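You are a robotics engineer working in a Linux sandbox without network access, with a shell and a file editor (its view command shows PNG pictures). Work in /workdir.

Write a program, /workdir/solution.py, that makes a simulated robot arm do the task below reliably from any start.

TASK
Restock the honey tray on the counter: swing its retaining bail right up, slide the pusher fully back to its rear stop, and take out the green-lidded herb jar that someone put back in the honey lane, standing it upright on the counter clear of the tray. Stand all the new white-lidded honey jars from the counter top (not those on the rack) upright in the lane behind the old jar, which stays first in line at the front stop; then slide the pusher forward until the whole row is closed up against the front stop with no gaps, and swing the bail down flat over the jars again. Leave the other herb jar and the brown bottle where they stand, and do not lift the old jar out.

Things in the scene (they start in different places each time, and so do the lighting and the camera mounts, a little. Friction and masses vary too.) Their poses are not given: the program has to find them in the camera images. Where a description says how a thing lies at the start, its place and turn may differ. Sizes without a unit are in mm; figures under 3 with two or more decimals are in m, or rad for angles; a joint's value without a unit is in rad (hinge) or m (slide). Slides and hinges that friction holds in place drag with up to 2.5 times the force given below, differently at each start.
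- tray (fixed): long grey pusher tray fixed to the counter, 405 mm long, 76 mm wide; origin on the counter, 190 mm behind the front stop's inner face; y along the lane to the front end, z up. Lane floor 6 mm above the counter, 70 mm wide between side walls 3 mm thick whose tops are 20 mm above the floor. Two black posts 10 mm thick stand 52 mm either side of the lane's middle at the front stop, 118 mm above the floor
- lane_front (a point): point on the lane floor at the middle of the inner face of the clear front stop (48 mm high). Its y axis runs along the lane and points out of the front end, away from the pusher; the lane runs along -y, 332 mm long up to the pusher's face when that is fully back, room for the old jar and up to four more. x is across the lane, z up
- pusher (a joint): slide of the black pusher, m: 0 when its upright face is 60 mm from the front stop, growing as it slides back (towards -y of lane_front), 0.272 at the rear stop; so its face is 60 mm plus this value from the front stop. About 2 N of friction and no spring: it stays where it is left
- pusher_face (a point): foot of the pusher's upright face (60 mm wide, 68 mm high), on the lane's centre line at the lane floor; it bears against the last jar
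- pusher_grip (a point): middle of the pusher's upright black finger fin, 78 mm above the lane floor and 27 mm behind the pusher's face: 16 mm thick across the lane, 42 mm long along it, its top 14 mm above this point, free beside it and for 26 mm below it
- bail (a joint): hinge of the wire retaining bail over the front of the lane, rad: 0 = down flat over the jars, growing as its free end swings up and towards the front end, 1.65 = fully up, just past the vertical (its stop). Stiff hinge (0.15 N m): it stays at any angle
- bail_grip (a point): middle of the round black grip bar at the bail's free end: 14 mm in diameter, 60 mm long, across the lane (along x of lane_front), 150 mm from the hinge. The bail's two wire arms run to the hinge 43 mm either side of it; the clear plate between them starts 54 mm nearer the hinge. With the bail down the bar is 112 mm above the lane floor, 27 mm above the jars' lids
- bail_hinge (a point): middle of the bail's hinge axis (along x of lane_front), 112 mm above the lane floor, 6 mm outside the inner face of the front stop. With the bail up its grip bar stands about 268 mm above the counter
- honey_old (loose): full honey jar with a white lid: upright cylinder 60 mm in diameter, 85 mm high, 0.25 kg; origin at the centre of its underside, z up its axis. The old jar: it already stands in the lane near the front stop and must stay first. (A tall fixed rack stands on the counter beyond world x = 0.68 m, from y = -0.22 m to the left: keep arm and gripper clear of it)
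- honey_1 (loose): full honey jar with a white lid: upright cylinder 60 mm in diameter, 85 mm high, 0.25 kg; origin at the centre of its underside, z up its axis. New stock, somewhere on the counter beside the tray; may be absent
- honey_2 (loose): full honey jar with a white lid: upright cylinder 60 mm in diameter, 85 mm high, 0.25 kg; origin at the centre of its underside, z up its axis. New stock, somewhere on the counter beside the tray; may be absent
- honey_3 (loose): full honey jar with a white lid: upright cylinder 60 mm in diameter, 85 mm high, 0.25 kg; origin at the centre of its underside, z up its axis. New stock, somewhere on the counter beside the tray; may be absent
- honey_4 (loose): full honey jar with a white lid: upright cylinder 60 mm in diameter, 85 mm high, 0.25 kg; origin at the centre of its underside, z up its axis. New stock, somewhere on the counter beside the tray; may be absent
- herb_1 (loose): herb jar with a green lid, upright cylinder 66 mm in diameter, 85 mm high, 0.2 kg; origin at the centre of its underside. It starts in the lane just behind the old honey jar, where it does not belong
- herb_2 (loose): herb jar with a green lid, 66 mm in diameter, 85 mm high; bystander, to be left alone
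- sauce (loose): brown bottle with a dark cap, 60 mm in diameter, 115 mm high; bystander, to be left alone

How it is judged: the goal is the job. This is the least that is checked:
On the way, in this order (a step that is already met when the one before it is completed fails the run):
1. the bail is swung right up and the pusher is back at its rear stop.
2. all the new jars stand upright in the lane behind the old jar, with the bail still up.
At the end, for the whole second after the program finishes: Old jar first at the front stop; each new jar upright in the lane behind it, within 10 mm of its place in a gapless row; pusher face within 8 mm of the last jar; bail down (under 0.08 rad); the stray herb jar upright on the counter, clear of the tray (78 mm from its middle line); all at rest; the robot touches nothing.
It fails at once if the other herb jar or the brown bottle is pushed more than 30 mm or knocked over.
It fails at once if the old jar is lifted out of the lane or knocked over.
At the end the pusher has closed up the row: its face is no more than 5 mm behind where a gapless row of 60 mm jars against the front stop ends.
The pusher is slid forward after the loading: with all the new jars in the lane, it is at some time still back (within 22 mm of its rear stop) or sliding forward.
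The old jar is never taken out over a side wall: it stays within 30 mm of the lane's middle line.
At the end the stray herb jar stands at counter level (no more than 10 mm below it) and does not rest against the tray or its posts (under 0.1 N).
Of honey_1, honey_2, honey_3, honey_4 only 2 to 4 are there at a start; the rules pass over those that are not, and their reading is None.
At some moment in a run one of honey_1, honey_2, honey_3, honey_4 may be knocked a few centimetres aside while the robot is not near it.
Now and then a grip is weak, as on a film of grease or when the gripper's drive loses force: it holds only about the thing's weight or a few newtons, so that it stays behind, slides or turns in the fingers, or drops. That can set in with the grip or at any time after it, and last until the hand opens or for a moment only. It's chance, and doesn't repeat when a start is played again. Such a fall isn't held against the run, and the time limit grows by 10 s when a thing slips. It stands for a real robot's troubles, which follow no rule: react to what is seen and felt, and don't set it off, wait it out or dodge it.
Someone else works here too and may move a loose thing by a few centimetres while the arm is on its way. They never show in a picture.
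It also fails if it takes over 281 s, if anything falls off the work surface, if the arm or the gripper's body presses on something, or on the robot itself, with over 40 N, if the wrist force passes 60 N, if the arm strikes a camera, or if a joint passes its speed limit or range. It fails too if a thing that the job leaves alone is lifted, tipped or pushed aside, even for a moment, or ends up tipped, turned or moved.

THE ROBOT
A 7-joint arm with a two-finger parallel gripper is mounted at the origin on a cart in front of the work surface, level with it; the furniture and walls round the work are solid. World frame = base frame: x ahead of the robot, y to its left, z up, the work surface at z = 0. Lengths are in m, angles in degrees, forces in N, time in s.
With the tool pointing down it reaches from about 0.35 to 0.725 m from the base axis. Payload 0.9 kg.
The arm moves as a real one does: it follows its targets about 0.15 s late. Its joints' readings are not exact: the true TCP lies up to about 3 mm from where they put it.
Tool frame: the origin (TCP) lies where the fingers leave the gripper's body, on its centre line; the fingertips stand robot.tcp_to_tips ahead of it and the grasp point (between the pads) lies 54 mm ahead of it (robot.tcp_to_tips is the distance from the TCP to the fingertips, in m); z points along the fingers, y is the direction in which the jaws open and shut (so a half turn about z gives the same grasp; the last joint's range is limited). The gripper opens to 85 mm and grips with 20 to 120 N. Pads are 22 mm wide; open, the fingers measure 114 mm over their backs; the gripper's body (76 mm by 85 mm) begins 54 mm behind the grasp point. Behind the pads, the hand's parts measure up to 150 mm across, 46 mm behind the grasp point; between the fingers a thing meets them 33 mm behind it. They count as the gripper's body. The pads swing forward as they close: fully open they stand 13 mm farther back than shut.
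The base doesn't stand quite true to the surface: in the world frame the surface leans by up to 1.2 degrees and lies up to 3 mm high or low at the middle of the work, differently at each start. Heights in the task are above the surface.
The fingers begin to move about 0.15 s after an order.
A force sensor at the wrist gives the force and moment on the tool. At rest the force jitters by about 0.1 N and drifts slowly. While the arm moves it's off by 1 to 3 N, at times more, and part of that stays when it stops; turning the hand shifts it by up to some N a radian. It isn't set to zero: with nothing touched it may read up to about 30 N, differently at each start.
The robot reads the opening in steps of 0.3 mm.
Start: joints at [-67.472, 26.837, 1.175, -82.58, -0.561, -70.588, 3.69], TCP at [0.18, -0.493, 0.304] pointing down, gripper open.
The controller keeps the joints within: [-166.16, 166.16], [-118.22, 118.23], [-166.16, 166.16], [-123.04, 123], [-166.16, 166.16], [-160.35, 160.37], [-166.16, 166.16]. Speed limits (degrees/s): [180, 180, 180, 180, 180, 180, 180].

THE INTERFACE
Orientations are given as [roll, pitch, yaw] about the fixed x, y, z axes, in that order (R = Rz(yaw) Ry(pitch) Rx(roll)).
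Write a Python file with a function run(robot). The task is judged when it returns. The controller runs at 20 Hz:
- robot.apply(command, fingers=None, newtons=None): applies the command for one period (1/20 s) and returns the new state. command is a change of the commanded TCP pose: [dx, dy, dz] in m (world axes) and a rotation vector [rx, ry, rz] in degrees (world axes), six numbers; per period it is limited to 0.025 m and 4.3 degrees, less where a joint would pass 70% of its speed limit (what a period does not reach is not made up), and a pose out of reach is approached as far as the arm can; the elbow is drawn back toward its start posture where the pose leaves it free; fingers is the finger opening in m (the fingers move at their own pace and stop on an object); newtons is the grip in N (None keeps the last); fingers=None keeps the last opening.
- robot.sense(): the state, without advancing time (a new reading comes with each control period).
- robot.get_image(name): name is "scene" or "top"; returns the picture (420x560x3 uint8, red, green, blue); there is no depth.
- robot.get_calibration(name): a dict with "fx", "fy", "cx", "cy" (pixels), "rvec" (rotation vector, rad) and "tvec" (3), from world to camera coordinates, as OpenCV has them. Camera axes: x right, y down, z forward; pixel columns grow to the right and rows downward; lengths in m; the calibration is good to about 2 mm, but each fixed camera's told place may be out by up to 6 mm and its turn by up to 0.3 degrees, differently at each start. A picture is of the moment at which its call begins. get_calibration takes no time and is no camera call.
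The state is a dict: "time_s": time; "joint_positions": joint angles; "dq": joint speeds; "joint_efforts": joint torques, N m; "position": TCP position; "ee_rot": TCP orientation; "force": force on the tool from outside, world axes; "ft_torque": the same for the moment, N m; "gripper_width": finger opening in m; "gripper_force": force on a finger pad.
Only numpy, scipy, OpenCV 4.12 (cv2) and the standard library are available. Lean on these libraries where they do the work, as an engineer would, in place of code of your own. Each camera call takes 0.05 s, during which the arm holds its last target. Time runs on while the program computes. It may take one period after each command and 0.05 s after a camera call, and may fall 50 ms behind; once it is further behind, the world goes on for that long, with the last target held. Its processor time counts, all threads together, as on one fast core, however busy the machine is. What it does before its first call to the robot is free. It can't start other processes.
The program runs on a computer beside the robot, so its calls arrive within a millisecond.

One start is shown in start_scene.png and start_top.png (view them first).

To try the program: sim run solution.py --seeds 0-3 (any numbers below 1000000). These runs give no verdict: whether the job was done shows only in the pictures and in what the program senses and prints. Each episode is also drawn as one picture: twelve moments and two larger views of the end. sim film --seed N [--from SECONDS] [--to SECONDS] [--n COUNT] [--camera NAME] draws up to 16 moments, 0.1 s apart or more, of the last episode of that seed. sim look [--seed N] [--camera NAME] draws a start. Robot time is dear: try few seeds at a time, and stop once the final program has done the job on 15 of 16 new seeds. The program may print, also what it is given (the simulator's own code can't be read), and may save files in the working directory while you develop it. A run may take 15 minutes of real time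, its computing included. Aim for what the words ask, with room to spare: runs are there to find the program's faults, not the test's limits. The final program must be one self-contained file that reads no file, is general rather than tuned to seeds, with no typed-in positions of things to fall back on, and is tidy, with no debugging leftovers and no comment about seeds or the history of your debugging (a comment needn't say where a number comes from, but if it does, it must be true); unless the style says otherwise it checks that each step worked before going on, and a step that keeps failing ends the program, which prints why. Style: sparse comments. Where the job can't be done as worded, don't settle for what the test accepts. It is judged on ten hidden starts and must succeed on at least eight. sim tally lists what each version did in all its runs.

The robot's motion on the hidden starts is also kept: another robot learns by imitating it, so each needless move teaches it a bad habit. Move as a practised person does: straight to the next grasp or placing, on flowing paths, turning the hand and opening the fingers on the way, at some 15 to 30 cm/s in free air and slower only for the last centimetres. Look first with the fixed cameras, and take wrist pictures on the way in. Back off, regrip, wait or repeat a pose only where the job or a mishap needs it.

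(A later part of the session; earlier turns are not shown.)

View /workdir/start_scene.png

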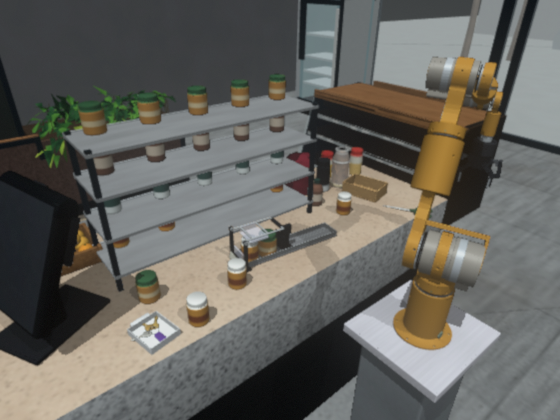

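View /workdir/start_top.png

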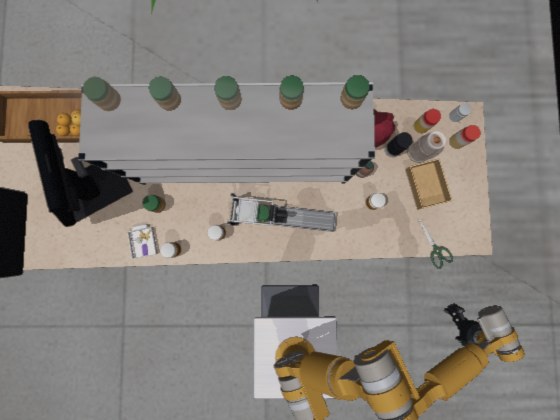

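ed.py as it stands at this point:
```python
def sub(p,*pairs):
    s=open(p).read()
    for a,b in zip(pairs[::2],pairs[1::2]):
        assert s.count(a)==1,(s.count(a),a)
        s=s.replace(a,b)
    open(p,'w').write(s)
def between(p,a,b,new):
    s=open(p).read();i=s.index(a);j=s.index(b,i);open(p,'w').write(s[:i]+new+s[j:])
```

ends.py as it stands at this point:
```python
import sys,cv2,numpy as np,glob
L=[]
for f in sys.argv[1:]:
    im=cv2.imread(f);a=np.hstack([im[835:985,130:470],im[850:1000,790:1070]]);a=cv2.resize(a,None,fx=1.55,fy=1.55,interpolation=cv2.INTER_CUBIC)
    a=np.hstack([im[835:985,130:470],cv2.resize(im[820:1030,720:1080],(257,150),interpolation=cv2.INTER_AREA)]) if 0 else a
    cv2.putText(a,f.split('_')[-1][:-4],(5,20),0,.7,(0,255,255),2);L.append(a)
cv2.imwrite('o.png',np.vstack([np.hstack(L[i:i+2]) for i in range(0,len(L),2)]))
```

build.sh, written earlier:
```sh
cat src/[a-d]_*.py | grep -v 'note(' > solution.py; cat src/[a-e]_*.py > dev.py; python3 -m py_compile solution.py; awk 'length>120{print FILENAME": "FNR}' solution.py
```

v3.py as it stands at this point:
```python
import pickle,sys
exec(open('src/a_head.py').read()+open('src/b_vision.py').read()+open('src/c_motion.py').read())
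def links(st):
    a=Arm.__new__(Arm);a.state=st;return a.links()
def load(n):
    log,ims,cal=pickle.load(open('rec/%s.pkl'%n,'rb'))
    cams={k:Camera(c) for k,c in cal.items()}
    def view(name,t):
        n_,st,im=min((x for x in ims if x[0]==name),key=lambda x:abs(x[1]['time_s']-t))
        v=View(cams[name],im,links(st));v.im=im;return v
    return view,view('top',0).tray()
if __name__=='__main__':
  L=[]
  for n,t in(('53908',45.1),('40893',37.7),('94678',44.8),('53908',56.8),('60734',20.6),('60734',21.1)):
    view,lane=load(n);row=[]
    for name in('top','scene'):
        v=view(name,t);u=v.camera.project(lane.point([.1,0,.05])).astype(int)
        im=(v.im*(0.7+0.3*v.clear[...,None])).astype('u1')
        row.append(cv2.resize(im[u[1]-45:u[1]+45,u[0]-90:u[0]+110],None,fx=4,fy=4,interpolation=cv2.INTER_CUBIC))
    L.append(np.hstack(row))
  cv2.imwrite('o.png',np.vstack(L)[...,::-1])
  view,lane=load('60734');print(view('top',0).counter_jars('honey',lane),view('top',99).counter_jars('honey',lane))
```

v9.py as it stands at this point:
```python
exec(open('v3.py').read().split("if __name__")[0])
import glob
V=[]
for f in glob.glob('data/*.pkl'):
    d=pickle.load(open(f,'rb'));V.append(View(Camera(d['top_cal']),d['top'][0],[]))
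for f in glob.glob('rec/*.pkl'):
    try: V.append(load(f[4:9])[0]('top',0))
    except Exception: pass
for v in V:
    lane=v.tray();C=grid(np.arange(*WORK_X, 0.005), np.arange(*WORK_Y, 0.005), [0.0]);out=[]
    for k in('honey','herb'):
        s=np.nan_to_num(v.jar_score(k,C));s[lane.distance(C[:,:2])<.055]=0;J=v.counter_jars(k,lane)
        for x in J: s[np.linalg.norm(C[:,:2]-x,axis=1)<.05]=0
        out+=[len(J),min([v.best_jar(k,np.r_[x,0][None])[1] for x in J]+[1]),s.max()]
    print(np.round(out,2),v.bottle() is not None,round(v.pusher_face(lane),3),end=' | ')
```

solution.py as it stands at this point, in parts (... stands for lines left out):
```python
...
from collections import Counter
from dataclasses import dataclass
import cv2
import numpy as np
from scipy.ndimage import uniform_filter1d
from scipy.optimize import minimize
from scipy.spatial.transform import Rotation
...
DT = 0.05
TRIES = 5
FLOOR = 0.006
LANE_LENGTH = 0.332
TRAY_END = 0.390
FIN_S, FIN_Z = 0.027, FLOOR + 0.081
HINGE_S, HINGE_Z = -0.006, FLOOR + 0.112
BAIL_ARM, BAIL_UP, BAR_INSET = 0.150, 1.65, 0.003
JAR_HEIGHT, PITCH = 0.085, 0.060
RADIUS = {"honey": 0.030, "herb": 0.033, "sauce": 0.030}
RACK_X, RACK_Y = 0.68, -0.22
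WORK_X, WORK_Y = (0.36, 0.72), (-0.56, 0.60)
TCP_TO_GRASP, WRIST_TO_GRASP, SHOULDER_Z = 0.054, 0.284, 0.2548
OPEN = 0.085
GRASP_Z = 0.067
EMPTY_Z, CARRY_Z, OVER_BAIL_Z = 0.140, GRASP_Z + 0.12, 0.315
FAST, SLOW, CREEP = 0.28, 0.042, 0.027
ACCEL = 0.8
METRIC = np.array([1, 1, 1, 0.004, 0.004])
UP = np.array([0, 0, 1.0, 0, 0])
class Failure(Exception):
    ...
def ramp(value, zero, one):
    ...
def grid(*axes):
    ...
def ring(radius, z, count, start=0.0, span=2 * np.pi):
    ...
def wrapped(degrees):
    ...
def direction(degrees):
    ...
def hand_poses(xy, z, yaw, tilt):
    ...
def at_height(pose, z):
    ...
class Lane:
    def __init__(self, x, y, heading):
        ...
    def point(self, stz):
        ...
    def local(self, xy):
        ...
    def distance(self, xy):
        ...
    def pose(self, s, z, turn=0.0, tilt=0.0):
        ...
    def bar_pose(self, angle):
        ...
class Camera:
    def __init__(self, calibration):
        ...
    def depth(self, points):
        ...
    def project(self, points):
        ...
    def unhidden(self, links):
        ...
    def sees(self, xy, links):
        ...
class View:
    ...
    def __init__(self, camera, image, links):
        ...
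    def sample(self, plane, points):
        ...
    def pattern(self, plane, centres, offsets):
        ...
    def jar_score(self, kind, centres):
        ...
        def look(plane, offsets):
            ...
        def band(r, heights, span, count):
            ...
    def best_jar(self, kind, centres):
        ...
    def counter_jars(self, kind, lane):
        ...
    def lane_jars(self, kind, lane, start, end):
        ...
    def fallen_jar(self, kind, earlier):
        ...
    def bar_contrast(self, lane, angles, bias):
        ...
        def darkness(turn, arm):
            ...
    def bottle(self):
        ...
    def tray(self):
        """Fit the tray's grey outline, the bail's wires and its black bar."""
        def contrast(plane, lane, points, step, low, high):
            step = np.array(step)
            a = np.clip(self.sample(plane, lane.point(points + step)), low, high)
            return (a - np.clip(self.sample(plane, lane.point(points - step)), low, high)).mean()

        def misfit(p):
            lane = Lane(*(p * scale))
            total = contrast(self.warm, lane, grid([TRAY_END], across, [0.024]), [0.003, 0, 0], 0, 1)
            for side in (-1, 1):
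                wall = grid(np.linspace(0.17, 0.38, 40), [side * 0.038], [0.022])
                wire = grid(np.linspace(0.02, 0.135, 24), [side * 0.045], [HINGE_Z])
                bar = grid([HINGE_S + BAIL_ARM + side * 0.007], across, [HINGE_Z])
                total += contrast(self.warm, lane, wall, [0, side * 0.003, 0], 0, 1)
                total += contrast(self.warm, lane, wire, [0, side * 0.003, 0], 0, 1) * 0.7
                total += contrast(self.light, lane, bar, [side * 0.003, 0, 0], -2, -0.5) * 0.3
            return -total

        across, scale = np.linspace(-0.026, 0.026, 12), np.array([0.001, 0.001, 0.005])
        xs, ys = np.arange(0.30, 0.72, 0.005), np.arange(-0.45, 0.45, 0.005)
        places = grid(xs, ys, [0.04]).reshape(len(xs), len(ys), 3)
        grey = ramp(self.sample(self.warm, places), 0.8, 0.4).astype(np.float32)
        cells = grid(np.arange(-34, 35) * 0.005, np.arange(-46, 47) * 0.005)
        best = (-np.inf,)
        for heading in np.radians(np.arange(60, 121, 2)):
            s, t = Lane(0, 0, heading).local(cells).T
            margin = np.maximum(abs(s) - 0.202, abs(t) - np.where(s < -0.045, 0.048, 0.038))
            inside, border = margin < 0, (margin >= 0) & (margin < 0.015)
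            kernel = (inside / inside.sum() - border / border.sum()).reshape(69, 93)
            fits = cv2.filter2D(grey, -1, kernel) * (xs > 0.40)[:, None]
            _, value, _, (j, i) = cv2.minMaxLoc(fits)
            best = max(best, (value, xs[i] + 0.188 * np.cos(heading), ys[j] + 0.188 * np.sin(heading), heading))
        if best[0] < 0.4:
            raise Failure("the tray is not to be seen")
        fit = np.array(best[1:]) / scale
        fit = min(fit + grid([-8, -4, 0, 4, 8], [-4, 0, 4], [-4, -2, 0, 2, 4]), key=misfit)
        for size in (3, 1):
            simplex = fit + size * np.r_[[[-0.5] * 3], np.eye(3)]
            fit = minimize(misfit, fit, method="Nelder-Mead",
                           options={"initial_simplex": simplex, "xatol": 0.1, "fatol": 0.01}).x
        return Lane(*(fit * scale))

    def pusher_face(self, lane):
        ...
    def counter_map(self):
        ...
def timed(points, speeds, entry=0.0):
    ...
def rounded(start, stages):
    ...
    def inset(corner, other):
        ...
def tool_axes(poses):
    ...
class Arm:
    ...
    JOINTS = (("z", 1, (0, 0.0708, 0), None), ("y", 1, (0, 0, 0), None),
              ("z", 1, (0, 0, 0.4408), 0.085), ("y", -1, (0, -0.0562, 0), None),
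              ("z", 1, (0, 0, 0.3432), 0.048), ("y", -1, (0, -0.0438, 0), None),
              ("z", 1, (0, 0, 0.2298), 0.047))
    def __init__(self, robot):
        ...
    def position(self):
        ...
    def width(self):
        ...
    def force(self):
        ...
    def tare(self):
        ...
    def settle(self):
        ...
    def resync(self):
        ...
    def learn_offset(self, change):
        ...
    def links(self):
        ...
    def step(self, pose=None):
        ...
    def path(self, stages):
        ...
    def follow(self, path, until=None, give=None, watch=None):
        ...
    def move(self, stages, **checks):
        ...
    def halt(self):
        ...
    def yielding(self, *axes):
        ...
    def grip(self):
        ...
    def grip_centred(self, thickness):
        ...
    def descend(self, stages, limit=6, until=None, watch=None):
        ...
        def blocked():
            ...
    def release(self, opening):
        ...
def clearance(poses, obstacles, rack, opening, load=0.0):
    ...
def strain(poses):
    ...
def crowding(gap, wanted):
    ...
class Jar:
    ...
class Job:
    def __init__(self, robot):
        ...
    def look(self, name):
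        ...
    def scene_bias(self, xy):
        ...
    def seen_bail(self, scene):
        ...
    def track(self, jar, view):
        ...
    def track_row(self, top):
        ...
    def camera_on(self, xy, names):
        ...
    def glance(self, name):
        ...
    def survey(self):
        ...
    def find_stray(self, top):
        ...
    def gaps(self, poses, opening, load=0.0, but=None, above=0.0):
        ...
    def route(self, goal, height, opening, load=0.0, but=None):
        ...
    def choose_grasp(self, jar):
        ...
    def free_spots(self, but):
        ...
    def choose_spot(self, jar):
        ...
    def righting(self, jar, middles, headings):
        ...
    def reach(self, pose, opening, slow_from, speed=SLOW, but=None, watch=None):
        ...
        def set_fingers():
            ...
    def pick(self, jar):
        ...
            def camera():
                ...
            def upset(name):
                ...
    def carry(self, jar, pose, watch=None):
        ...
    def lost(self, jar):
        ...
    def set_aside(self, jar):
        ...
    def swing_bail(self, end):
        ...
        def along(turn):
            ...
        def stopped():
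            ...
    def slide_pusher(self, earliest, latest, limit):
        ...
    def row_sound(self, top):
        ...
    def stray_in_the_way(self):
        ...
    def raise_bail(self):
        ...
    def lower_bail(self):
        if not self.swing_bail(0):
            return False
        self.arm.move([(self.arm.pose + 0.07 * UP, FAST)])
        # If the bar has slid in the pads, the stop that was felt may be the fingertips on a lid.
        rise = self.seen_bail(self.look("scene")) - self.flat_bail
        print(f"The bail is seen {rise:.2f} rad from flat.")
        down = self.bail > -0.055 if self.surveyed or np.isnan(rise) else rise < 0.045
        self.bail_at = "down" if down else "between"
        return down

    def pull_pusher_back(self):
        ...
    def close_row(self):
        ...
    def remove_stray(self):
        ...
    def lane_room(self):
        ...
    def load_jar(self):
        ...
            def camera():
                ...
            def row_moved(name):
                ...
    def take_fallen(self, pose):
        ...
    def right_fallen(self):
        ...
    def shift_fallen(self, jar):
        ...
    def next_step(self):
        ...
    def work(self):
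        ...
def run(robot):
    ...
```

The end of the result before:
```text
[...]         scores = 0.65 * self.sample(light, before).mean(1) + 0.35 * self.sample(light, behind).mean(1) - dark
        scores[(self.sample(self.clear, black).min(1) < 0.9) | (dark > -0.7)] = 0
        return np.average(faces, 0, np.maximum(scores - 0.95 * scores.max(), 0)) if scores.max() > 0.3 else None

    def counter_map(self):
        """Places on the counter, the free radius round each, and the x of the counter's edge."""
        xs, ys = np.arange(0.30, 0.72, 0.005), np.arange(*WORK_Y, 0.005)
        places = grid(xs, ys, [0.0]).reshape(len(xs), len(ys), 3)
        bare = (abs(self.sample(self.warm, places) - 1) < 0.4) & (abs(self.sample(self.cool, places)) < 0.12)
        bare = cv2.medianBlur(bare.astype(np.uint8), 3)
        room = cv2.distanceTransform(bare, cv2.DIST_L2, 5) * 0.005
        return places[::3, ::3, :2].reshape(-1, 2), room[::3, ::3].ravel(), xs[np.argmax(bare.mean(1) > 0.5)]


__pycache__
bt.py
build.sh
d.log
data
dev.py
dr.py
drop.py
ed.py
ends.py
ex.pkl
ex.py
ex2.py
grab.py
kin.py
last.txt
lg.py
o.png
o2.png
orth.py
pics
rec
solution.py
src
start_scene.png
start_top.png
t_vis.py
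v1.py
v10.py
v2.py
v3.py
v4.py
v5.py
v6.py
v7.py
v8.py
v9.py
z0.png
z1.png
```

```bash
cd /workdir; ls data | wc -l; ls data | head -3; cat grab.py; cat > pf.py <<'E'
import pickle,numpy as np,cv2
import solution as S
from solution import *
np.set_printoptions(precision=2,suppress=True,linewidth=220)
log,ims,cal=pickle.load(open('rec/97070.pkl','rb'))
class R:
    def sense(s): return log[0][0]
    def apply(s,*a,**k): return log[0][0]
arm=Arm(R()); im=ims[0][2]
v=View(Camera(cal['top']),im,arm.links()); lane=v.tray()
print(lane.front,lane.yaw,v.counter_jars('honey',lane),v.pusher_face(lane))
faces=np.arange(0.12,0.34,0.004);self=v
centres = lane.point(grid(faces, [0], [0]))[:, None]
sides = [-0.022, -0.016, 0.016, 0.022]
black = np.r_[grid([0.004], sides, [0.012, 0.072]), grid(np.linspace(0.006, 0.044, 6), [0], [0.096])]
before = grid([-0.005], sides, [0.012]);behind = grid([0.055], [-0.004, 0.004], [0.09])
black, before, behind = (centres + p @ lane.axes for p in (black, before, behind))
light = np.clip(self.light, -2.5, -0.3)
print(np.c_[faces*1e3,v.sample(light,black).mean(1),v.sample(light,before).mean(1),v.sample(light,behind).mean(1)][:24])
u,w=v.camera.project(lane.point([0.18,0,0.05])).astype(int)
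c=cv2.resize(im[w-35:w+35,u-85:u+85,::-1],None,fx=7,fy=7,interpolation=cv2.INTER_CUBIC)
for p in [[0,0,0.006],[0.144,0,.118],[.39,0,.024],[.39,.038,.024],[.39,-.038,.024]]:
    q=(v.camera.project(lane.point(p))-[u-85,w-35]+.5)*7; cv2.circle(c,tuple(q.astype(int).tolist()),3,(0,0,255),-1)
cv2.imwrite('o.png',c)
E
python3 pf.py
```

View /workdir/o.png

```text
18
g0.pkl
g1.pkl
g10.pkl
import numpy as np, cv2, pickle, os, time
def run(robot):
    d={}
    for n in ("scene","top"):
        d[n]=[robot.get_image(n) for _ in range(3)]
        d[n+"_cal"]=robot.get_calibration(n)
    d['s']=robot.sense()
    os.makedirs('data',exist_ok=True)
    pickle.dump(d,open('data/g%d.pkl'%len(os.listdir('data')),'wb'))
[0.7  0.16 0.  ] 92.91786481140741 [array([0.56, 0.43]), array([0.46, 0.34]), array([ 0.5 , -0.42])] None
[[120.   -0.3  -0.3  -0.3]
 [124.   -0.3  -0.3  -0.3]
 [128.   -0.3  -0.3  -0.3]
 [132.   -0.3  -0.3  -0.3]
 [136.   -0.3  -0.3  -0.3]
 [140.   -0.3  -0.3  -0.3]
 [144.   -0.3  -0.3  -0.3]
 [148.   -0.3  -0.3  -0.3]
 [152.   -0.3  -0.3  -0.3]
 [156.   -0.3  -0.3  -0.3]
 [160.   -0.3  -0.3  -0.3]
 [164.   -0.3  -0.3  -0.3]
 [168.   -0.3  -0.3  -0.3]
 [172.   -0.3  -0.3  -0.3]
 [176.   -0.3  -0.3  -0.3]
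 [180.   -0.3  -0.3  -0.3]
 [184.   -0.3  -0.3  -0.3]
 [188.   -0.3  -0.3  -0.3]
 [192.   -0.3  -0.3  -0.3]
 [196.   -0.3  -0.3  -0.3]
 [200.   -0.3  -0.3  -0.3]
 [204.   -0.3  -0.3  -0.3]
 [208.   -0.3  -0.3  -0.3]
 [212.   -0.3  -0.3  -0.3]]
```

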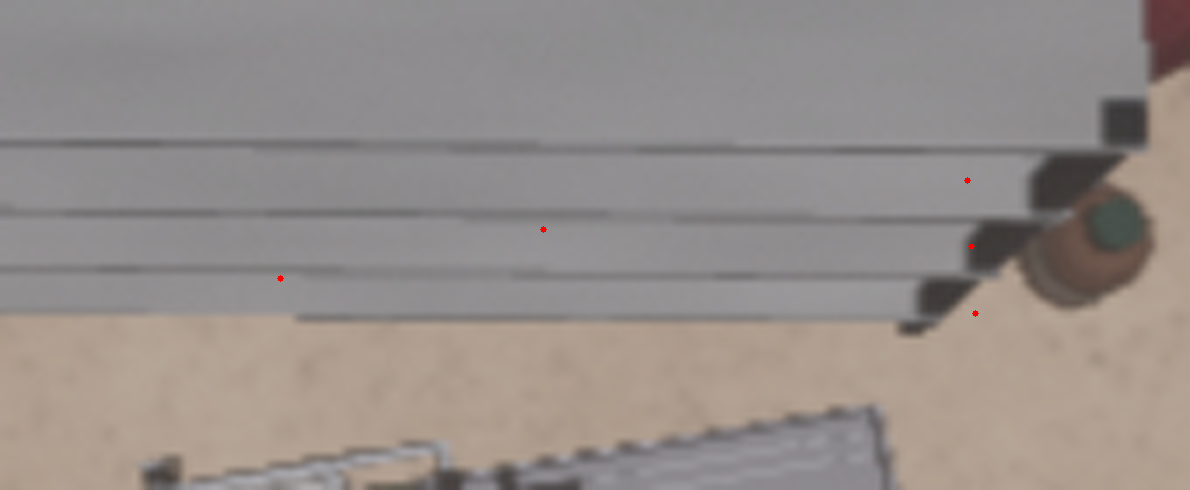

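```bash
cd /workdir; cp solution.py old_solution.py; python3 - <<'E'
from ed import sub
sub('src/b_vision.py',"""            fits = cv2.filter2D(grey, -1, kernel) * (xs > 0.40)[:, None]
""","""            fits = cv2.filter2D(grey, -1, kernel, borderType=cv2.BORDER_REPLICATE) * on_counter[:, None]
""")
sub('src/b_vision.py',"""        best = (-np.inf,)
        for heading in np.radians""","""        on_counter = (xs > 0.40) & (xs < RACK_X - 0.038)
        best = (-np.inf,)
        for heading in np.radians""")
p='src/d_job.py'
sub(p,"""        print(f"The bail is seen {rise:.2f} rad from flat.")
""","")
E
sh build.sh; cat > tt.py <<'E'
import pickle,glob,numpy as np,cv2
import solution as N, old_solution as O
np.set_printoptions(precision=3,suppress=True,linewidth=220)
items=[]
for f in sorted(glob.glob('data/*.pkl')):
    d=pickle.load(open(f,'rb')); items.append((f,d['s'],d['top_cal'],d['top'][0]))
for f in sorted(glob.glob('rec/*.pkl')):
    try: log,ims,cal=pickle.load(open(f,'rb'))
    except Exception: continue
    if ims[0][0]=='top' and ims[0][1]['time_s']<0.3: items.append((f,log[0][0],cal['top'],ims[0][2]))
orig=cv2.filter2D
for f,st,cal,im in items:
    class R:
        def sense(s): return st
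        def apply(s,*a,**k): return st
    L=N.Arm(R()).links()
    o=O.View(O.Camera(cal),im,L).tray()
    maps=[]
    def spy(*a,**k): r=orig(*a,**k); maps.append(r); return r
    cv2.filter2D=spy; v=N.View(N.Camera(cal),im,L); n=v.tray(); cv2.filter2D=orig
    xs,ys=np.arange(0.30,0.72,0.005),np.arange(-0.45,0.45,0.005)
    m=np.max(maps,0)*((xs>0.4)&(xs<0.642))[:,None]; i,j=np.unravel_index(m.argmax(),m.shape)
    far=(abs(xs-xs[i])>0.05)[:,None]|(abs(ys-ys[j])>0.2)[None]
    print(f,'x %.3f yaw %.0f'%(xs[i],n.yaw),'diff %.1f'%(1e3*np.linalg.norm(n.front-o.front)),'best %.2f rival %.2f'%(m.max(),m[far].max()),'face %.3f'%v.pusher_face(n),len(v.counter_jars('honey',n)))
E
python3 tt.py
```

```text
data/g0.pkl x 0.465 yaw 100 diff 0.0 best 0.86 rival 0.44 face 0.188 4
data/g1.pkl x 0.545 yaw 78 diff 0.0 best 0.79 rival 0.40 face 0.187 4
data/g10.pkl x 0.520 yaw 81 diff 0.0 best 0.80 rival 0.40 face 0.198 4
data/g11.pkl x 0.540 yaw 79 diff 0.0 best 0.78 rival 0.45 face 0.147 3
data/g12.pkl x 0.545 yaw 83 diff 0.0 best 0.81 rival 0.38 face 0.175 2
data/g13.pkl x 0.570 yaw 84 diff 0.0 best 0.78 rival 0.44 face 0.188 4
data/g14.pkl x 0.480 yaw 99 diff 0.0 best 0.86 rival 0.44 face 0.154 4
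data/g15.pkl x 0.525 yaw 79 diff 0.0 best 0.82 rival 0.45 face 0.177 4
data/g16.pkl x 0.535 yaw 87 diff 0.0 best 0.82 rival 0.37 face 0.190 4
data/g17.pkl x 0.465 yaw 86 diff 0.0 best 0.87 rival 0.46 face 0.172 4
data/g2.pkl x 0.520 yaw 80 diff 0.0 best 0.81 rival 0.37 face 0.200 4
data/g3.pkl x 0.440 yaw 92 diff 0.0 best 0.88 rival 0.36 face 0.200 4
data/g4.pkl x 0.500 yaw 85 diff 0.0 best 0.84 rival 0.44 face 0.178 3
data/g5.pkl x 0.495 yaw 80 diff 0.0 best 0.82 rival 0.41 face 0.193 3
data/g6.pkl x 0.535 yaw 87 diff 0.0 best 0.80 rival 0.39 face 0.169 3
data/g7.pkl x 0.540 yaw 84 diff 0.0 best 0.84 rival 0.42 face 0.165 4
data/g8.pkl x 0.545 yaw 96 diff 0.0 best 0.79 rival 0.38 face 0.174 3
data/g9.pkl x 0.480 yaw 96 diff 0.0 best 0.86 rival 0.35 face 0.208 4
rec/10309.pkl x 0.545 yaw 81 diff 0.0 best 0.81 rival 0.37 face 0.190 4
rec/15877.pkl x 0.560 yaw 82 diff 0.0 best 0.79 rival 0.38 face 0.172 3
rec/23905.pkl x 0.540 yaw 84 diff 0.0 best 0.84 rival 0.42 face 0.165 4
rec/28293.pkl x 0.460 yaw 93 diff 0.0 best 0.86 rival 0.35 face 0.150 4
rec/30462.pkl x 0.510 yaw 83 diff 0.0 best 0.77 rival 0.42 face 0.198 3
rec/35220.pkl x 0.540 yaw 79 diff 0.0 best 0.76 rival 0.46 face 0.169 4
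rec/40893.pkl x 0.465 yaw 100 diff 0.0 best 0.86 rival 0.44 face 0.188 4
rec/48262.pkl x 0.455 yaw 91 diff 0.0 best 0.85 rival 0.40 face 0.162 2
rec/53908.pkl x 0.440 yaw 92 diff 0.0 best 0.88 rival 0.36 face 0.200 4
rec/60734.pkl x 0.520 yaw 80 diff 0.0 best 0.81 rival 0.37 face 0.200 4
rec/64347.pkl x 0.505 yaw 91 diff 0.0 best 0.78 rival 0.38 face 0.181 3
rec/67982.pkl x 0.500 yaw 85 diff 0.0 best 0.84 rival 0.44 face 0.178 3
rec/81339.pkl x 0.570 yaw 84 diff 0.0 best 0.78 rival 0.44 face 0.188 4
rec/82598.pkl x 0.470 yaw 90 diff 0.0 best 0.84 rival 0.39 face 0.155 2
rec/88817.pkl x 0.445 yaw 86 diff 0.0 best 0.88 rival 0.34 face 0.198 2
rec/89903.pkl x 0.560 yaw 94 diff 0.0 best 0.79 rival 0.38 face 0.168 2
rec/89950.pkl x 0.475 yaw 79 diff 0.0 best 0.86 rival 0.34 face 0.173 3
rec/93169.pkl x 0.440 yaw 87 diff 0.0 best 0.82 rival 0.36 face 0.151 2
rec/94678.pkl x 0.545 yaw 78 diff 0.0 best 0.79 rival 0.40 face 0.187 4
rec/96363.pkl x 0.530 yaw 92 diff 0.0 best 0.83 rival 0.42 face 0.197 4
rec/97070.pkl x 0.565 yaw 100 diff 179.4 best 0.77 rival 0.38 face 0.173 3
```

```bash
cd /workdir; python3 -m pyflakes solution.py 2>&1 | head; grep -n "note(\|seed\|open(\|pickle" solution.py; awk 'length>120' solution.py | wc -l; wc -l solution.py; sim run solution.py --seeds 138,142-148 > last.txt 2>&1; grep -v "drawn\|stop was felt" last.txt | cut -c1-260; python3 ends.py $(grep -o '/workdir/pics/film[^ ]*png' last.txt)
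```

View /workdir/o.png

```text
0
1194 solution.py
seed 138: ran (57.99 s, 0.14 s of it while the program computed)
  peaks (forces smoothed over 0.04 s; joint_speed as a share of its limit): {'wrist_N': 40.9, 'joint_speed': 0.38}; upsets: ['honey_4 knocked at 50.8 s']
  printed:
    The herb jar slipped out of the fingers.
    The row closed up 239 mm behind the front stop.
    The tray is restocked.
seed 142: ran (49.68 s, 0.33 s of it while the program computed)
  peaks (forces smoothed over 0.04 s; joint_speed as a share of its limit): {'wrist_N': 27.28, 'joint_speed': 0.38}
  printed:
    The row closed up 180 mm behind the front stop.
    The tray is restocked.
seed 143: ran (49.28 s, 0.38 s of it while the program computed)
  peaks (forces smoothed over 0.04 s; joint_speed as a share of its limit): {'wrist_N': 28.6, 'joint_speed': 0.44}; upsets: ['honey_2 knocked at 30.6 s']
  printed:
    The row closed up 181 mm behind the front stop.
    The tray is restocked.
seed 144: ran (62.68 s, 0.17 s of it while the program computed)
  peaks (forces smoothed over 0.04 s; joint_speed as a share of its limit): {'wrist_N': 31.21, 'joint_speed': 0.38}; upsets: ['honey_1 was moved 30 mm at 2.0 s']
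  printed:
    The row closed up 300 mm behind the front stop.
    The tray is restocked.
seed 145: ran (66.38 s, 0.18 s of it while the program computed)
  peaks (forces smoothed over 0.04 s; joint_speed as a share of its limit): {'wrist_N': 31.41, 'joint_speed': 0.37}; upsets: ['honey_4 knocked at 25.7 s']
  printed:
    The honey jar slipped out of the fingers.
    The row closed up 299 mm behind the front stop.
    The tray is restocked.
seed 146: ran (54.33 s, 0.23 s of it while the program computed)
  peaks (forces smoothed over 0.04 s; joint_speed as a share of its limit): {'wrist_N': 32.21, 'joint_speed': 0.39}
  printed:
    The row closed up 240 mm behind the front stop.
    The tray is restocked.
seed 147: ran (57.85 s, 0.25 s of it while the program computed)
  peaks (forces smoothed over 0.04 s; joint_speed as a share of its limit): {'wrist_N': 33.73, 'joint_speed': 0.38}; upsets: ['honey_1 was moved 27 mm at 21.6 s']
  printed:
    The row closed up 240 mm behind the front stop.
    The tray is restocked.
seed 148: ran (63.66 s, 0.26 s of it while the program computed)
  peaks (forces smoothed over 0.04 s; joint_speed as a share of its limit): {'wrist_N': 33.58, 'joint_speed': 0.4}; upsets: ['honey_4 knocked at 15.3 s']
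  printed:
    The row closed up 300 mm behind the front stop.
    The tray is restocked.
8 run
```

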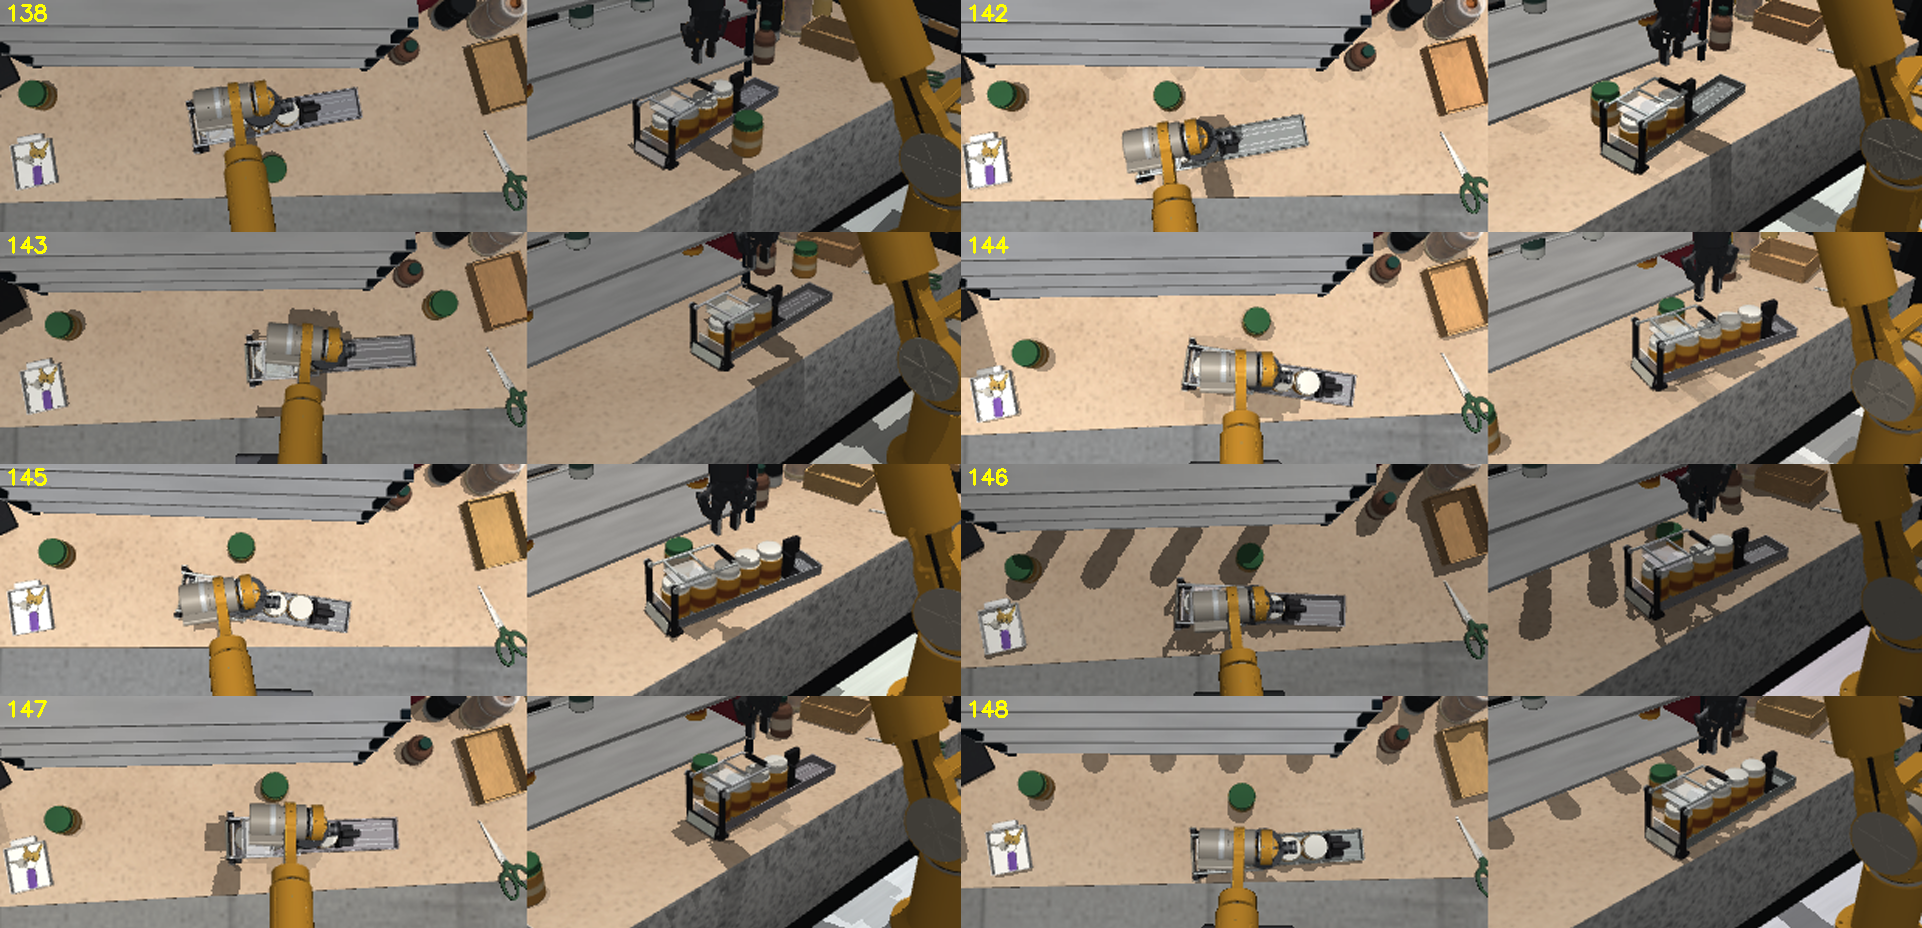

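```bash
cd /workdir; sim run solution.py --seeds 149-156 > last.txt 2>&1; grep -v "drawn" last.txt | cut -c1-260; python3 ends.py $(grep -o '/workdir/pics/film[^ ]*png' last.txt); sim tally | tail -4
```

View /workdir/o.png

```text
seed 149: ran (58.37 s, 0.17 s of it while the program computed)
  peaks (forces smoothed over 0.04 s; joint_speed as a share of its limit): {'wrist_N': 31.83, 'joint_speed': 0.39}; upsets: ['honey_1 was moved 23 mm at 28.0 s', 'honey_1 knocked at 51.0 s']
  printed:
    The bail's stop was felt at 1.63 rad.
    The row closed up 239 mm behind the front stop.
    The bail's stop was felt at 0.01 rad.
    The tray is restocked.
seed 150: ran (55.91 s, 0.31 s of it while the program computed)
  peaks (forces smoothed over 0.04 s; joint_speed as a share of its limit): {'wrist_N': 31.98, 'joint_speed': 0.39}
  printed:
    The bail's stop was felt at 1.66 rad.
    The row closed up 240 mm behind the front stop.
    The bail's stop was felt at 0.01 rad.
    The tray is restocked.
seed 151: ran (48.24 s, 0.39 s of it while the program computed)
  peaks (forces smoothed over 0.04 s; joint_speed as a share of its limit): {'wrist_N': 36.17, 'joint_speed': 0.4}; upsets: ['honey_1 knocked at 27.7 s']
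  printed:
    The bail's stop was felt at 1.66 rad.
    The row closed up 180 mm behind the front stop.
    The bail's stop was felt at 0.02 rad.
    The tray is restocked.
seed 152: ran (56.39 s, 0.49 s of it while the program computed)
  peaks (forces smoothed over 0.04 s; joint_speed as a share of its limit): {'wrist_N': 36.71, 'joint_speed': 0.38}; upsets: ['honey_1 was moved 19 mm at 9.8 s']
  printed:
    The bail's stop was felt at 1.64 rad.
    The row closed up 240 mm behind the front stop.
    The bail's stop was felt at 0.02 rad.
    The tray is restocked.
seed 153: ran (63.29 s, 0.34 s of it while the program computed)
  peaks (forces smoothed over 0.04 s; joint_speed as a share of its limit): {'wrist_N': 31.7, 'joint_speed': 0.4}; upsets: ['honey_1 was moved 26 mm at 1.7 s', 'honey_3 knocked at 37.7 s']
  printed:
    The bail's stop was felt at 1.64 rad.
    The row closed up 299 mm behind the front stop.
    The bail's stop was felt at -0.02 rad.
    The tray is restocked.
seed 154: ran (56.24 s, 0.44 s of it while the program computed)
  peaks (forces smoothed over 0.04 s; joint_speed as a share of its limit): {'wrist_N': 30.24, 'joint_speed': 0.39}
  printed:
    The bail's stop was felt at 1.64 rad.
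    The row closed up 240 mm behind the front stop.
    The bail's stop was felt at 0.02 rad.
    The tray is restocked.
seed 155: ran (53.93 s, 0.33 s of it while the program computed)
  peaks (forces smoothed over 0.04 s; joint_speed as a share of its limit): {'wrist_N': 35.41, 'joint_speed': 0.38}
  printed:
    The bail's stop was felt at 1.64 rad.
    The row closed up 239 mm behind the front stop.
    The bail's stop was felt at 0.01 rad.
    The tray is restocked.
seed 156: ran (46.2 s, 0.2 s of it while the program computed)
  peaks (forces smoothed over 0.04 s; joint_speed as a share of its limit): {'wrist_N': 31.42, 'joint_speed': 0.37}; upsets: ['honey_2 was moved 20 mm at 26.7 s']
  printed:
    The bail's stop was felt at 1.66 rad.
    The row closed up 180 mm behind the front stop.
    The bail's stop was felt at 0.02 rad.
    The tray is restocked.
8 run
version 18, solution.py: 8 runs, on seeds 118-125; peak wrist force 37 N, highest fall 1 mm, largest shift of a thing to be left alone 0 mm
version 19, solution.py: 16 runs, on seeds 126-141; peak wrist force 35 N, highest fall 1 mm, largest shift of a thing to be left alone 0 mm
version 20, dev.py: 1 runs, on seeds 138; peak wrist force 0 N, highest fall 0 mm, largest shift of a thing to be left alone 0 mm
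version 21, solution.py as it stands: 16 runs, on seeds 138,142-156; peak wrist force 41 N, highest fall 1 mm, largest shift of a thing to be left alone 0 mm
```

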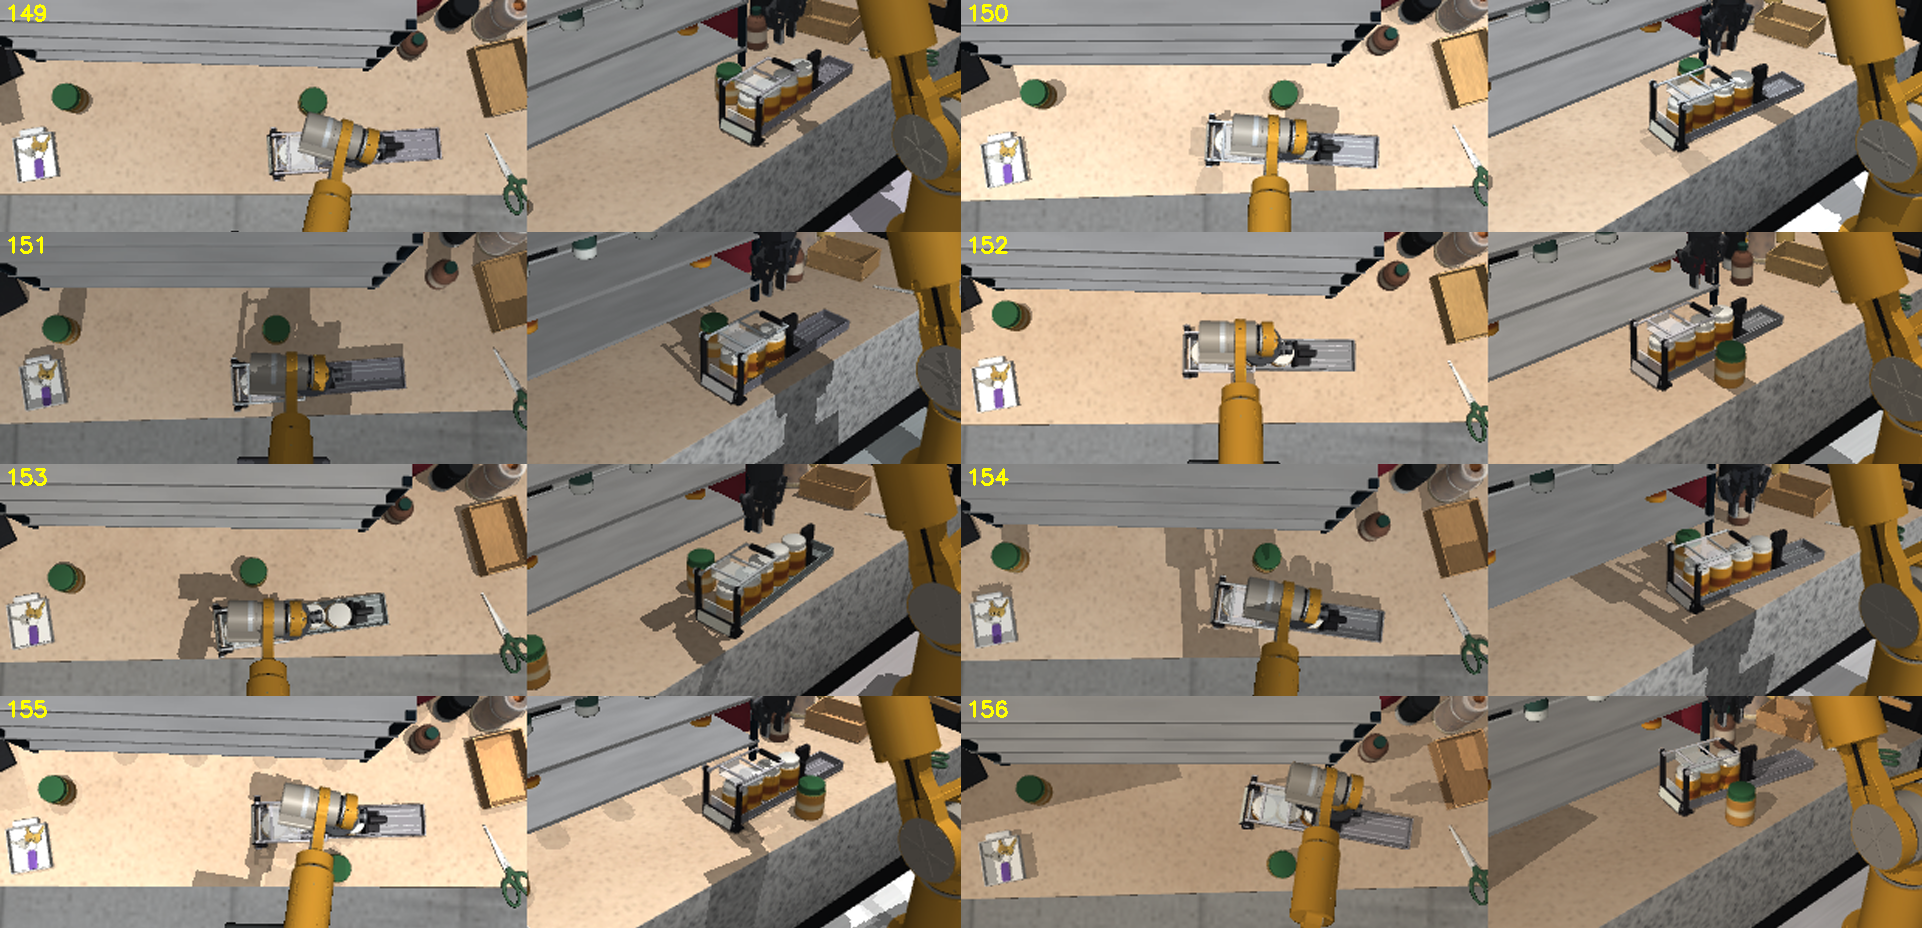

